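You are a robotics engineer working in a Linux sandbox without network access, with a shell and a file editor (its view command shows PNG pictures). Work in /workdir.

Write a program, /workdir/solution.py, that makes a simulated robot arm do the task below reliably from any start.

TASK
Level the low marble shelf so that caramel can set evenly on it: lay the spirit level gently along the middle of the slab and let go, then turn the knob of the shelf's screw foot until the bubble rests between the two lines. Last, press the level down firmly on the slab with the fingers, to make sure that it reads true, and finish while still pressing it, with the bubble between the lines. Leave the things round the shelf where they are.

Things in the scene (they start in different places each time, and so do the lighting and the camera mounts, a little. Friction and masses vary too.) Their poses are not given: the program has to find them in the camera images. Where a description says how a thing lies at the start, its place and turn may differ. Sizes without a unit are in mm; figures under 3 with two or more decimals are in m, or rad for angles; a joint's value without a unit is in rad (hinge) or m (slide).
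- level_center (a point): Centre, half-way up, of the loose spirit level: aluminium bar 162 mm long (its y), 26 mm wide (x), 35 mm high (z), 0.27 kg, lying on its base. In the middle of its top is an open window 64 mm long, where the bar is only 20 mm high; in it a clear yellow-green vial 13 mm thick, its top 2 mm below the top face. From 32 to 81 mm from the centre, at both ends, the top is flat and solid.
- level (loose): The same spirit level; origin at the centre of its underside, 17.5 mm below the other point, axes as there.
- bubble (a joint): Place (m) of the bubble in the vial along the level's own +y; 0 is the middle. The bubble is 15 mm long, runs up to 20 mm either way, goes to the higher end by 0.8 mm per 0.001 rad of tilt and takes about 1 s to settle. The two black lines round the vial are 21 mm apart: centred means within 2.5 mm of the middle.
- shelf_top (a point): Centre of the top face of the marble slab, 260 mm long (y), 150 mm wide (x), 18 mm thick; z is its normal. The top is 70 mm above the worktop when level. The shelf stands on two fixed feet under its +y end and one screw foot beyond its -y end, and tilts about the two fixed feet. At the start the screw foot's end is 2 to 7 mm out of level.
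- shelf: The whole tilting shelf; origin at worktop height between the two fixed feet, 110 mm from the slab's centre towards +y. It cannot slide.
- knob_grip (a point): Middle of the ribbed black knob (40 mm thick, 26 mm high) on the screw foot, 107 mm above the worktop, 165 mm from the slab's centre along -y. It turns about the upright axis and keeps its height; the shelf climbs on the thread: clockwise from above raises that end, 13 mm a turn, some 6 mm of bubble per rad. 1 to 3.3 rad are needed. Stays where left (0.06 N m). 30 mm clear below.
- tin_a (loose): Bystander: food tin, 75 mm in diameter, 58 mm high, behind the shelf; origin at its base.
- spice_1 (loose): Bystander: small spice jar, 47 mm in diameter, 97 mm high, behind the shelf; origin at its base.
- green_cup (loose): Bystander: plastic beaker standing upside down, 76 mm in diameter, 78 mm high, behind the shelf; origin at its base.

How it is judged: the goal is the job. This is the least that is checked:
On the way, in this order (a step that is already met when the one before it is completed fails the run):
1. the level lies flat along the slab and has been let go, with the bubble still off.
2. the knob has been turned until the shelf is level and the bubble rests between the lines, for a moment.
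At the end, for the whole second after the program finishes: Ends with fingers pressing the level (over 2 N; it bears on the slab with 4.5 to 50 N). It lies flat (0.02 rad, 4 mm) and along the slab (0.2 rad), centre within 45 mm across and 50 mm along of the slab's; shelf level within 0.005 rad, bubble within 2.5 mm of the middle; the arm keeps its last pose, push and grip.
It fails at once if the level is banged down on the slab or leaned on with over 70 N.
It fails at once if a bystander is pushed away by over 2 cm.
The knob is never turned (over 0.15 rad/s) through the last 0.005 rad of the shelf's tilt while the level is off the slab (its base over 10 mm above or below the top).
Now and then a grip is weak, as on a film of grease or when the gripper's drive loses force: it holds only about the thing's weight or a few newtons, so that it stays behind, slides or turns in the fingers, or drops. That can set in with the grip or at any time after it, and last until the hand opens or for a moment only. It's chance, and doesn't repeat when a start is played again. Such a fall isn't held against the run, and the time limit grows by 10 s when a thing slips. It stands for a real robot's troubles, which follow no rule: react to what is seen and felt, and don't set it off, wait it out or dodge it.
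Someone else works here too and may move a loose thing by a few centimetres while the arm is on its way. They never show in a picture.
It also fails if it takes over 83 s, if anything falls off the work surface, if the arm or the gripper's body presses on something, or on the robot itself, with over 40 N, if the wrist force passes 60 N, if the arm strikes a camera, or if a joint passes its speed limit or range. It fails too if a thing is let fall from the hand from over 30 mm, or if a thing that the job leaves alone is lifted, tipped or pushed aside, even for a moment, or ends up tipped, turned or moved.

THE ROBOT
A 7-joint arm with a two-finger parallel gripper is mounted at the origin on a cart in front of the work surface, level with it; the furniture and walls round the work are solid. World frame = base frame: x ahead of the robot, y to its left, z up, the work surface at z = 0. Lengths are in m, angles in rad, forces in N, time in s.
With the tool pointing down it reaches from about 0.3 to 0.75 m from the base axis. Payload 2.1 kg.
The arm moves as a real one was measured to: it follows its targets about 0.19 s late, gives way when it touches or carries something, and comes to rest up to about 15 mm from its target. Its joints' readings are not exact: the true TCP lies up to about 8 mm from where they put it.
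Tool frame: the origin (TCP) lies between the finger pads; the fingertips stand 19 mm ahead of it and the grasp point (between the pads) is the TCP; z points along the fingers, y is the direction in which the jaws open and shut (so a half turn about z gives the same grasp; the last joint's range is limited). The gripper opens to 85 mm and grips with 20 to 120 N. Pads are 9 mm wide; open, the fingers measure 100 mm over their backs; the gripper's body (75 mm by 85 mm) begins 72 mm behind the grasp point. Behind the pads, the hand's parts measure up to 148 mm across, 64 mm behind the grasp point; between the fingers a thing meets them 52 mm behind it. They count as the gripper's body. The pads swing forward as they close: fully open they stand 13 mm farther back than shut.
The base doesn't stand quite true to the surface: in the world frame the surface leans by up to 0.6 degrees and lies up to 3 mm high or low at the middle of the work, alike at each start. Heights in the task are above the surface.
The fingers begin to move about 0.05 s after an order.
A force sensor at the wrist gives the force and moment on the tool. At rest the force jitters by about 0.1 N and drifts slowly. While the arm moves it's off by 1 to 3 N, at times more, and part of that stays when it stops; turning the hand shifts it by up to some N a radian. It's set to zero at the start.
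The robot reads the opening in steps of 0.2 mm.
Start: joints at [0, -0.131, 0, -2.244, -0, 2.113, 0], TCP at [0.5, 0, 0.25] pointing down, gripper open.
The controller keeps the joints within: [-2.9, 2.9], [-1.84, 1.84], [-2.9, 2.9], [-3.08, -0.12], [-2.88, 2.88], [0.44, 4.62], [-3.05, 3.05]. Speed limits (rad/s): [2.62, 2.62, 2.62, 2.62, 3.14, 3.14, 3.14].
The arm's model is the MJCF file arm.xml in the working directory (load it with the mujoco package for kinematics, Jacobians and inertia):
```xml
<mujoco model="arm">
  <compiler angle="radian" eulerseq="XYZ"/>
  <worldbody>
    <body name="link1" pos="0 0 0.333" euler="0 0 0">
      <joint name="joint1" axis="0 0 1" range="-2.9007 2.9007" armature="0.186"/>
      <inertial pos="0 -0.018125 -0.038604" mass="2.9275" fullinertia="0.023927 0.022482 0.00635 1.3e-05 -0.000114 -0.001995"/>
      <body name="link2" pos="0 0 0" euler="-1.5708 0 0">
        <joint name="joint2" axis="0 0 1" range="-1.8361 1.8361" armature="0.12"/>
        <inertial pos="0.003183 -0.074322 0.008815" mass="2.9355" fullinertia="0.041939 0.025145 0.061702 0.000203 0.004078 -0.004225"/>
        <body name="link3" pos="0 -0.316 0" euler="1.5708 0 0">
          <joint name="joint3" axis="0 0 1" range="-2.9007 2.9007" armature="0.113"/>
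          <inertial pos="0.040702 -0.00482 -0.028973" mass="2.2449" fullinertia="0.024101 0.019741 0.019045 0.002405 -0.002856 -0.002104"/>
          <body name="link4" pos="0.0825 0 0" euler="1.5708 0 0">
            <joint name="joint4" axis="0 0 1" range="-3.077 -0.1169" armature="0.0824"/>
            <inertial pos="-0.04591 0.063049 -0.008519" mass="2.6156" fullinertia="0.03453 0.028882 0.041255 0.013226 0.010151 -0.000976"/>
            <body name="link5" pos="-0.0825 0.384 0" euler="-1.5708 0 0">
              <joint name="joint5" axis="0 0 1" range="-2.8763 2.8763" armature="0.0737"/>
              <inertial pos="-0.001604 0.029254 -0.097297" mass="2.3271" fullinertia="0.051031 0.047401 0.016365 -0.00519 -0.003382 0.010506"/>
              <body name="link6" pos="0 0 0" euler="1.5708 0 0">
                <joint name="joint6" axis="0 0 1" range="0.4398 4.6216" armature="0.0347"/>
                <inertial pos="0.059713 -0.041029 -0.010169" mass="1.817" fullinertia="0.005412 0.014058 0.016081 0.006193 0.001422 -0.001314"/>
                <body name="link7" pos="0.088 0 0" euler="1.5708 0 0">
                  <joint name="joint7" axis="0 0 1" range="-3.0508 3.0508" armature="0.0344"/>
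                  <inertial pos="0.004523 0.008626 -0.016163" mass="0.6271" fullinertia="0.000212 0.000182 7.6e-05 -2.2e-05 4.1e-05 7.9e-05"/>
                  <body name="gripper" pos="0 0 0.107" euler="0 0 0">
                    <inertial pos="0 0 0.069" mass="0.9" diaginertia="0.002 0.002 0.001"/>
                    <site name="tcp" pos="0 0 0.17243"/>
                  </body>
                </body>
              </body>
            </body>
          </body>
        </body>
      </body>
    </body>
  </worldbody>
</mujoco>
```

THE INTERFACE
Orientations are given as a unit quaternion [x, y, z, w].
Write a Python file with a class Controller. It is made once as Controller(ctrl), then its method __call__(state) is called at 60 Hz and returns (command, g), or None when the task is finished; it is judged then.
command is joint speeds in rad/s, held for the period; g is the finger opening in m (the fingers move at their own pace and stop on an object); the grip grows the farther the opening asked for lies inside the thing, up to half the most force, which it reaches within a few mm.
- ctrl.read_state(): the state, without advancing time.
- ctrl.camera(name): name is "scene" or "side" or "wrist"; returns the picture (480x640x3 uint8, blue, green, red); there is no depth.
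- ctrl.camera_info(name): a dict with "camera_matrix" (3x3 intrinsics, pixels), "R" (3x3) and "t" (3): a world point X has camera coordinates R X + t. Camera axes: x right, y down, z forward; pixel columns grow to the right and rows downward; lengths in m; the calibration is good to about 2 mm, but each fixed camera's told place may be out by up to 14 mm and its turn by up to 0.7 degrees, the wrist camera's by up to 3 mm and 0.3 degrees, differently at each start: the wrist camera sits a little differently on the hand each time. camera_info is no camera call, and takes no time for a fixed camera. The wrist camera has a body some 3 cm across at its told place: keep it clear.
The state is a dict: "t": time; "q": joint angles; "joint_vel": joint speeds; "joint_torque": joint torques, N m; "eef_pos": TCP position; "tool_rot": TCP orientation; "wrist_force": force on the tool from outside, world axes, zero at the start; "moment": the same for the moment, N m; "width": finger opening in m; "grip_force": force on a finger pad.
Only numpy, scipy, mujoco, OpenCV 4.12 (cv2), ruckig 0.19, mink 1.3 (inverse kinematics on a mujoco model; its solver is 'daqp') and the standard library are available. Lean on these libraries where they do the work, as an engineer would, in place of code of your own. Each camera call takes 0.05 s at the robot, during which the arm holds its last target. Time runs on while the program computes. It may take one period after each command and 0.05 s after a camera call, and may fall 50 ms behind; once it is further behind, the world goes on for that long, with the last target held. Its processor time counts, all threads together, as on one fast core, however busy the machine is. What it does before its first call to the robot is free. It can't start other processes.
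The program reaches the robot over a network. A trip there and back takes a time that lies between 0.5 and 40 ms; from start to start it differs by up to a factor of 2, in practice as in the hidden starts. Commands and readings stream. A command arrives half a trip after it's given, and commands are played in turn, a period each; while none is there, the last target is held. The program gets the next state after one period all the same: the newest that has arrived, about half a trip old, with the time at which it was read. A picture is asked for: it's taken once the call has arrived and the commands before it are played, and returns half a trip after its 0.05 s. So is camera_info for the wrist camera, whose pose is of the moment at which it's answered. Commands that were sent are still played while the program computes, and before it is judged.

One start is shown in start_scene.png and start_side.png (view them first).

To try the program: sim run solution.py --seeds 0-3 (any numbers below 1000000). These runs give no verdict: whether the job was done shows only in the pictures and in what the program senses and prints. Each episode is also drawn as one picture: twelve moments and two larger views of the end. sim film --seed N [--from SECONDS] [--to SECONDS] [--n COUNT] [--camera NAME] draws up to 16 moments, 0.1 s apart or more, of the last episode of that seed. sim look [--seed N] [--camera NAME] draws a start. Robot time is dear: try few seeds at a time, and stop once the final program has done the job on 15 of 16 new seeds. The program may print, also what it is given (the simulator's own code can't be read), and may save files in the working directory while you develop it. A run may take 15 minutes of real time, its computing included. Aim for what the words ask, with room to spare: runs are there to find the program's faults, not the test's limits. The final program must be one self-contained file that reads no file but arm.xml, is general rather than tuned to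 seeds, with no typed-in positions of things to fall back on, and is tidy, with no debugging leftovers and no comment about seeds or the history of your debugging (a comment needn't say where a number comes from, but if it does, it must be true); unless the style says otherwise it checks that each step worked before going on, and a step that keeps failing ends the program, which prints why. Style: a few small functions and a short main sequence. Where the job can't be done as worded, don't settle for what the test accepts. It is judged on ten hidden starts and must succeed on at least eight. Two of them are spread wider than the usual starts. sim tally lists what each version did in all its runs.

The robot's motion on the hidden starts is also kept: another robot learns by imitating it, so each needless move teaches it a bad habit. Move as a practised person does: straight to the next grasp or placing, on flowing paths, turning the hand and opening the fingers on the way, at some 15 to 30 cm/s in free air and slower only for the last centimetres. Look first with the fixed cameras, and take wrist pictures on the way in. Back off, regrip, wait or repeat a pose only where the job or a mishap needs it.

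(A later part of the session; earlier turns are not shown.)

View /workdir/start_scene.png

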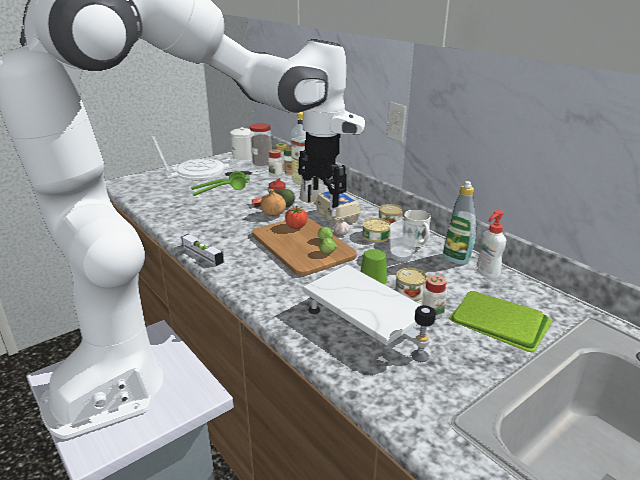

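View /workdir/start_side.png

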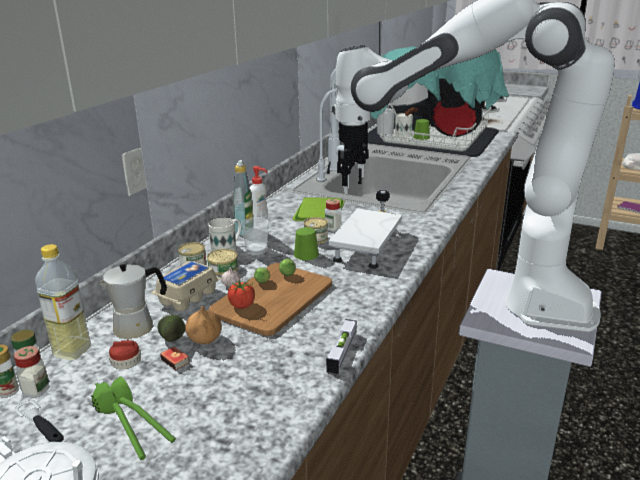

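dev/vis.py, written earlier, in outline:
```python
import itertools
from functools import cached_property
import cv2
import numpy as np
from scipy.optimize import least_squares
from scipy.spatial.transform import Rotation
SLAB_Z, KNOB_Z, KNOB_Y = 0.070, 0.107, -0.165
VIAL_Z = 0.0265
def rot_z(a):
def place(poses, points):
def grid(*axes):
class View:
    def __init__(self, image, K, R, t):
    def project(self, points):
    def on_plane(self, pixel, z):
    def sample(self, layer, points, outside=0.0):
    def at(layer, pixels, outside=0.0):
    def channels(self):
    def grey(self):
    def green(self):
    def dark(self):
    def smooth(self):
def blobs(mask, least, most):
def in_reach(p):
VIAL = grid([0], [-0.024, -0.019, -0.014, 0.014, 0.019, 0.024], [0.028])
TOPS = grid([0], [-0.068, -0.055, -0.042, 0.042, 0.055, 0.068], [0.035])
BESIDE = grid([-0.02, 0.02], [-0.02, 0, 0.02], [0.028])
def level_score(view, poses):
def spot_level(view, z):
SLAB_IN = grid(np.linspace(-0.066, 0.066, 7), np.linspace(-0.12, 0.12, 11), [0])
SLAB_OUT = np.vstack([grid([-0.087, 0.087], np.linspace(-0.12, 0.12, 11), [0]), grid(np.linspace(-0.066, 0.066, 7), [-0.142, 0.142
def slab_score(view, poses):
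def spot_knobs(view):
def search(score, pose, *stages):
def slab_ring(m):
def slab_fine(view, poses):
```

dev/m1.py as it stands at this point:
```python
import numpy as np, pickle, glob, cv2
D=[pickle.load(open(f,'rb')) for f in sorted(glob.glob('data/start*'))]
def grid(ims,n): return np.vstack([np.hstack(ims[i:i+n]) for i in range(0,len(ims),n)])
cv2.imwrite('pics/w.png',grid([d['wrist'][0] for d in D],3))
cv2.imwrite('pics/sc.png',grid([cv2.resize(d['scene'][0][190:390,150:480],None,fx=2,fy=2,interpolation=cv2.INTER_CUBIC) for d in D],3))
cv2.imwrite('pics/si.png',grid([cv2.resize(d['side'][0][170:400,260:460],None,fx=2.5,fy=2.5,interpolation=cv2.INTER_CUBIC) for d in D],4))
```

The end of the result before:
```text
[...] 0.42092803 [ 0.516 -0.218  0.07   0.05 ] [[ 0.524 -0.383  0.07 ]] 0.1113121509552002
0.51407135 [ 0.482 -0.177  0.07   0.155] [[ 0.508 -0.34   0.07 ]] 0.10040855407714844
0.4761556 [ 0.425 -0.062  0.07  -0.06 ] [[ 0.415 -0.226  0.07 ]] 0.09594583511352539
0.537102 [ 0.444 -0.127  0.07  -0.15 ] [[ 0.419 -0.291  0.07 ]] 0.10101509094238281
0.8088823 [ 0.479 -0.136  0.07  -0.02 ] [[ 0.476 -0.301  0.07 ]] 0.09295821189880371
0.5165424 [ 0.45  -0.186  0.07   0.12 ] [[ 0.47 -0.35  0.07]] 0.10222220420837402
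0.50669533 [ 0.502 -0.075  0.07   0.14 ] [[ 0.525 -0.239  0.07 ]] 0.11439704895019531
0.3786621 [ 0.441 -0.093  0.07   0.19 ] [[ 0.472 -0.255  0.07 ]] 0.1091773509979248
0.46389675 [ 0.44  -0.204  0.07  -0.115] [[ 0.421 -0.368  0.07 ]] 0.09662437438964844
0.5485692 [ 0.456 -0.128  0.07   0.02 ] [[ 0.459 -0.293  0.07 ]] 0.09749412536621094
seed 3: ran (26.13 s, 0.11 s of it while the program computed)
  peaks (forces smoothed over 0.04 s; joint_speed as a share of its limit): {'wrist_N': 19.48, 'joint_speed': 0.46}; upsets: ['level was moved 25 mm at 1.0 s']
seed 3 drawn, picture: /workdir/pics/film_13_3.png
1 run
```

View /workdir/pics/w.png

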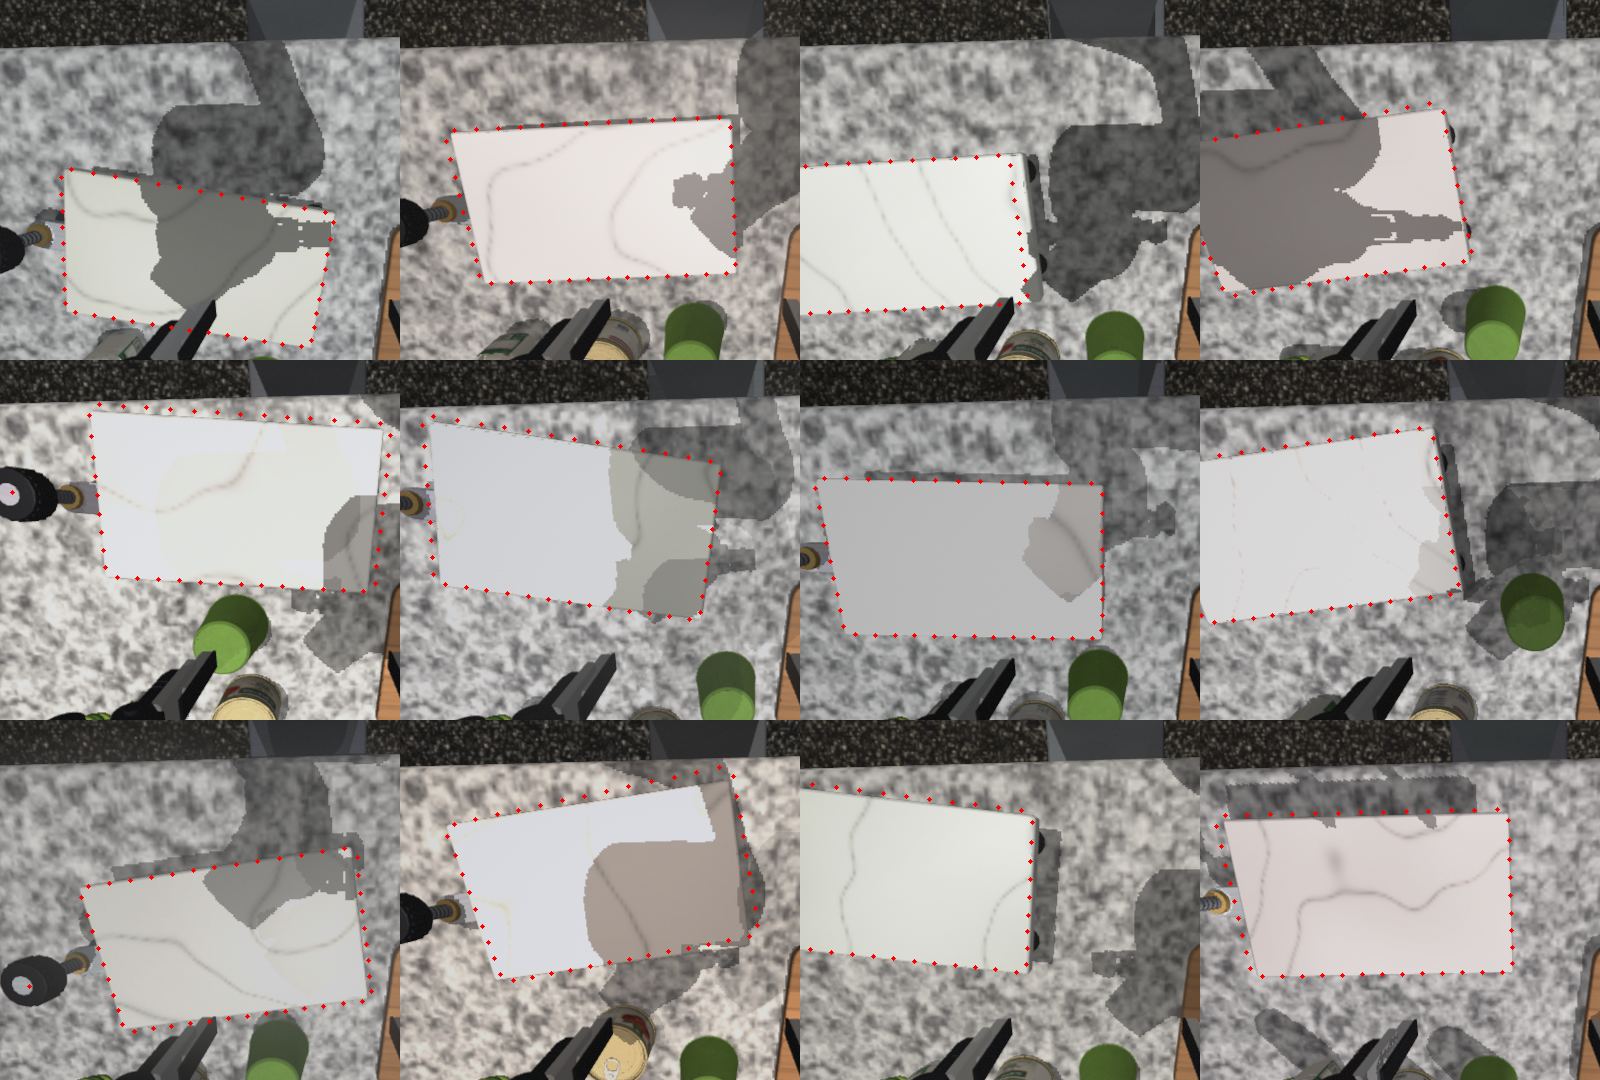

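```bash
cd /workdir; python -c "import matplotlib; print(matplotlib.__version__)"; cat > dev/plot.py <<'E'
import numpy as np, cv2
COL=[(255,0,0),(0,160,0),(0,0,255),(200,0,200),(0,160,200),(160,160,0),(0,0,0)]
def plot(t,panels,fn,W=1800,H=220):
    out=[]
    for name,Y in panels:
        Y=np.asarray(Y,float).reshape(len(t),-1); im=np.full((H,W,3),255,np.uint8); lo,hi=np.nanmin(Y),np.nanmax(Y)+1e-9
        X=60+(t-t[0])/(t[-1]-t[0])*(W-70); f=lambda y:H-15-(y-lo)/(hi-lo)*(H-30)
        for k in range(int(np.ceil(t[0])),int(t[-1])+1):
            x=int(np.interp(k,t,X)); cv2.line(im,(x,0),(x,H),(225,)*3); cv2.putText(im,str(k),(x,H-2),0,.4,(0,0,0))
        st=10**np.floor(np.log10((hi-lo)/2.0)); st*= 5 if (hi-lo)/st>14 else 2 if (hi-lo)/st>8 else 1
        for y in np.arange(np.ceil(lo/st)*st,hi,st): cv2.line(im,(50,int(f(y))),(W,int(f(y))),(225,)*3); cv2.putText(im,'%.3g'%(round(y,8)),(0,int(f(y))+4),0,.4,(0,0,0))
        for j in range(Y.shape[1]): cv2.polylines(im,[np.stack([X,f(Y[:,j])],1).astype(np.int32)],False,COL[j],1,cv2.LINE_AA)
        cv2.putText(im,name,(70,14),0,.5,(0,0,0)); cv2.line(im,(0,H-1),(W,H-1),(0,0,0)); out.append(im)
    cv2.imwrite(fn,np.vstack(out))
E
cat > dev/a1.py <<'E'
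import sys; sys.path.insert(0,'dev')
from vis import *
from plot import plot
import pickle,glob
np.set_printoptions(precision=4,suppress=True,linewidth=200)
log,pics=pickle.load(open(sorted(glob.glob('data/ex1*'))[-1],'rb'))
A={k:np.array([l[k] for l in log]) for k in log[0]}; t=A['t']
R=Rotation.from_quat(A['tool_rot']).as_matrix()
dl=lambda Y,d: np.stack([np.interp(t-d,t,y) for y in Y.T],1)
plot(t,[('x',A['x'][:,:3]),('pos err vs delayed .19',(A['eef_pos']-dl(A['x'],.19)[:,:3])*1e3),('q err',(A['q']-dl(A['qc'],.19))*1e3),('tilt',R[:,:2,2]*1e3),('F',A['wrist_force']),('M',A['moment']),('w',A['width'])],'pics/p.png')
for n,im,i,a,b,c in pics: print(n,a['t'],b['t'],c['t'],b['eef_pos'])
P=[p[1] for p in pics[3:]]; P+= [P[0]*0]*(-len(P)%3)
cv2.imwrite('pics/w.png',np.vstack([np.hstack(P[i:i+3]) for i in range(0,len(P),3)]))
E
python dev/a1.py
```

View /workdir/pics/p.png

View /workdir/pics/w.png

```text
scene 0.0 0.05 0.05 [0.4999 0.     0.2496]
side 0.05 0.1 0.1 [0.4999 0.     0.2496]
wrist 0.1 0.1583 0.1583 [ 0.4999 -0.      0.2496]
wrist 0.6833 0.7333 0.7333 [0.4892 0.0142 0.2348]
wrist 1.15 1.2 1.2 [0.4445 0.1199 0.2018]
wrist 1.6167 1.675 1.675 [0.394  0.2171 0.1743]
wrist 2.6417 2.6917 2.6917 [0.3765 0.2368 0.1607]
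wrist 4.1583 4.2083 4.2167 [0.374  0.2383 0.1083]
wrist 5.6167 5.6667 5.6667 [0.3738 0.2378 0.0688]
wrist 10.25 10.3 10.3 [ 0.5213 -0.3827  0.2177]
wrist 11.8 11.85 11.8583 [ 0.5213 -0.3836  0.1563]
wrist 13.7083 13.7583 13.7583 [ 0.5223 -0.3846  0.1598]
wrist 16.1417 16.1917 16.1917 [ 0.5236 -0.3856  0.1599]
wrist 18.1083 18.1583 18.1667 [ 0.5198 -0.2163  0.1049]
wrist 24.7833 24.8333 24.8333 [ 0.5137 -0.2181  0.0866]
Traceback (most recent call last):
  File "<string>", line 1, in <module>
    import matplotlib; print(matplotlib.__version__)
    ^^^^^^^^^^^^^^^^^
ModuleNotFoundError: No module named 'matplotlib'
```

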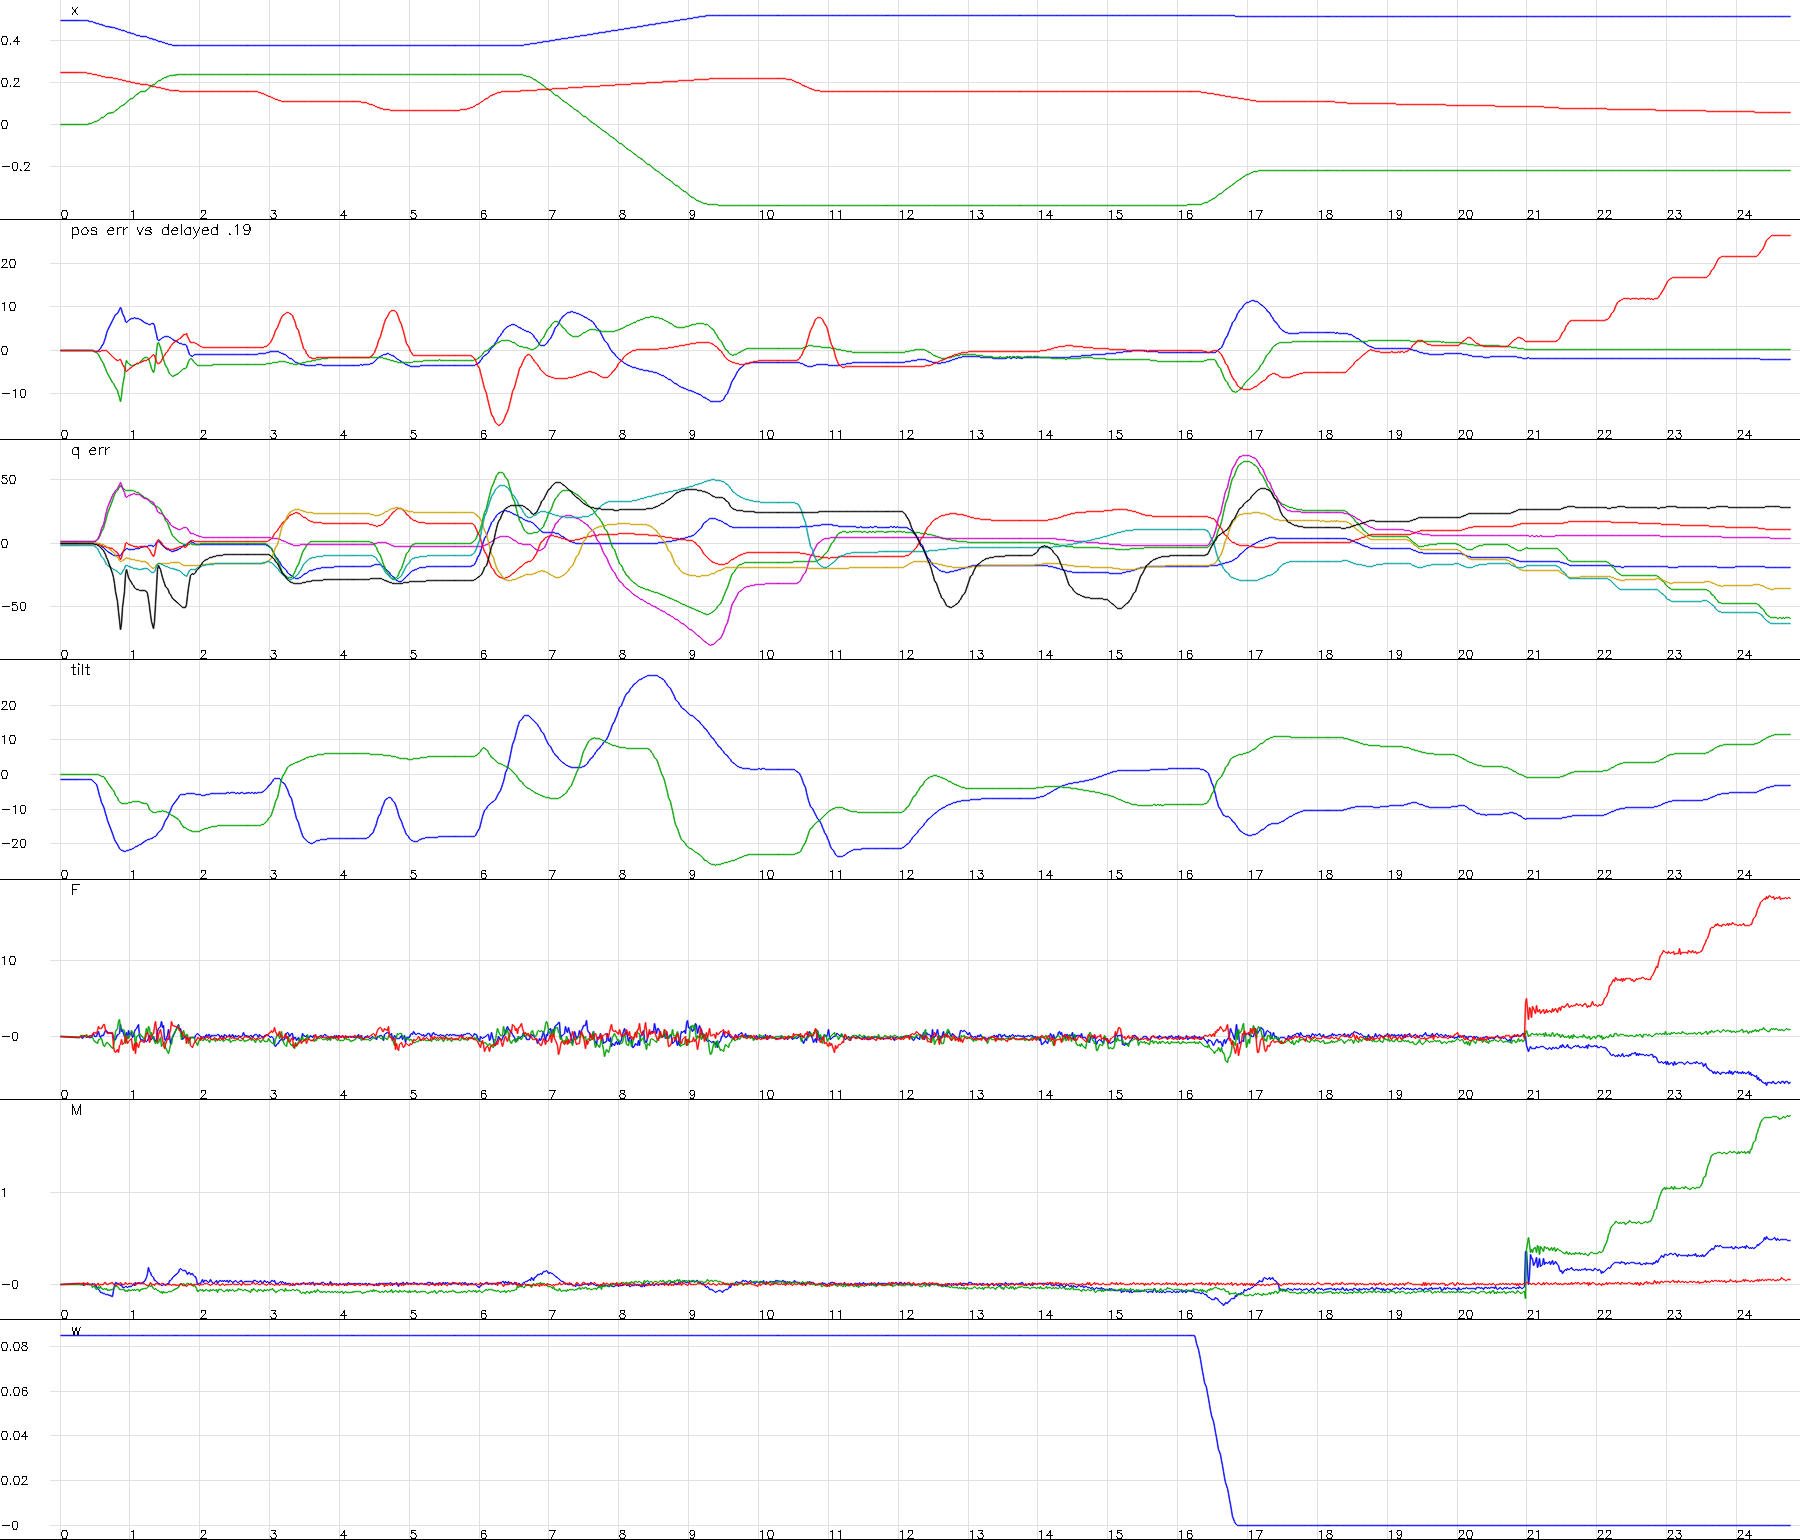

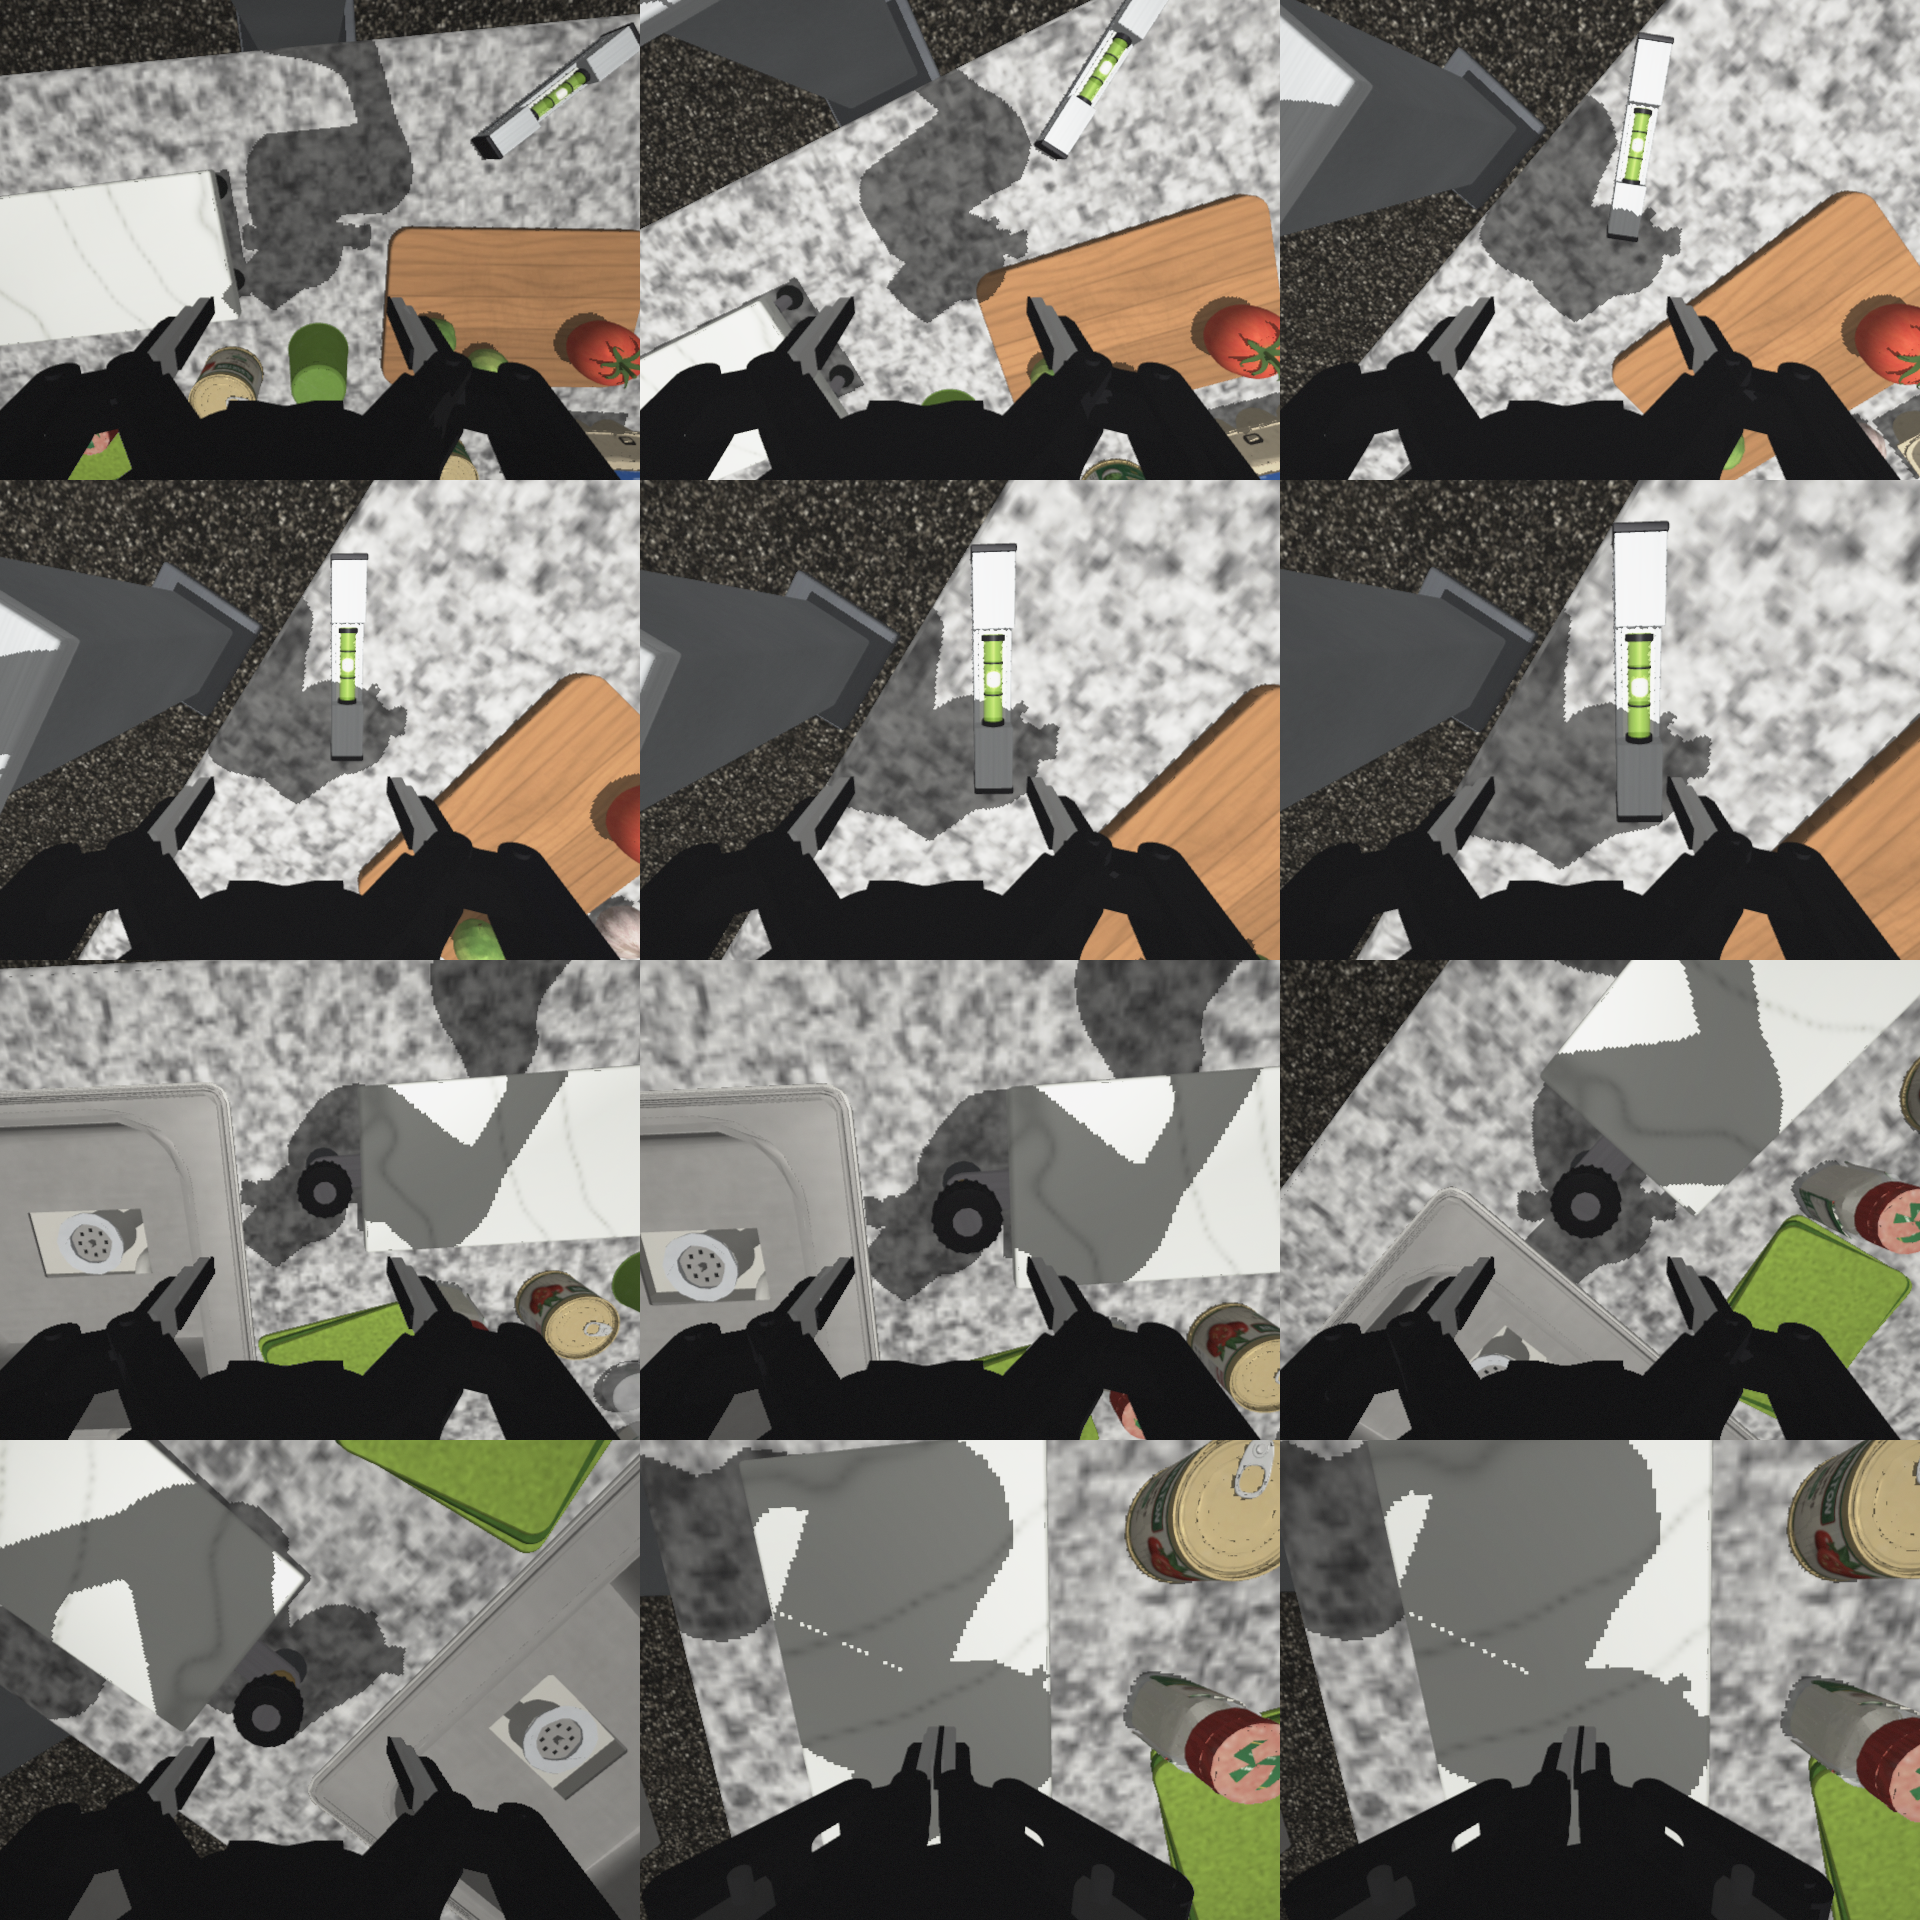

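```bash
cd /workdir; cat > dev/a2.py <<'E'
import sys; sys.path.insert(0,'dev')
from vis import *
import pickle,glob
np.set_printoptions(precision=4,suppress=True,linewidth=200)
log,pics=pickle.load(open(sorted(glob.glob('data/ex1*'))[-1],'rb'))
V=[View(p[1],p[2]['camera_matrix'],p[2]['R'],p[2]['t']) for p in pics]
def rect(v,pose,z,hx,hy,res=1e-4):
    xs=np.arange(-hx,hx,res); ys=np.arange(-hy,hy,res)
    P=np.stack([*np.meshgrid(xs,ys,indexing='ij'),np.full((len(xs),len(ys)),z)],-1)
    uv=v.project(place(pose,P.reshape(-1,3))).reshape(len(xs),len(ys),2).astype(np.float32)
    im=cv2.remap(v.image,uv,None,cv2.INTER_CUBIC)
    for k in range(0,len(ys),100): cv2.line(im,(k,0),(k,15),(0,0,255))
    for k in range(0,len(xs),100): cv2.line(im,(0,k),(15,k),(0,0,255))
    return im
out=[]
for v in V[4:9]:
    s,p=spot_level(v,0); s,p=search(lambda P:level_score(v,P),p,(0.003,0.0005,0.04,0.005)); print(s,p)
    out.append(rect(v,p,0.035,0.02,0.09))
cv2.imwrite('pics/w.png',np.vstack(out))
cv2.imwrite('pics/p.png',np.hstack([cv2.resize(np.clip(V[i].image[180:320,260:380]*2.,0,255).astype(np.uint8),None,fx=5,fy=5,interpolation=cv2.INTER_CUBIC) for i in (9,10,11)]))
E
python dev/a2.py
```

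View /workdir/pics/w.png

View /workdir/pics/p.png

```text
0.65 [0.3712 0.2949 0.     0.576 ]
0.6714449 [0.373  0.2983 0.     0.546 ]
0.75617105 [0.3739 0.2883 0.     0.7157]
0.77527905 [0.3728 0.2893 0.     0.7107]
0.83274806 [0.3708 0.29   0.     0.6607]
```

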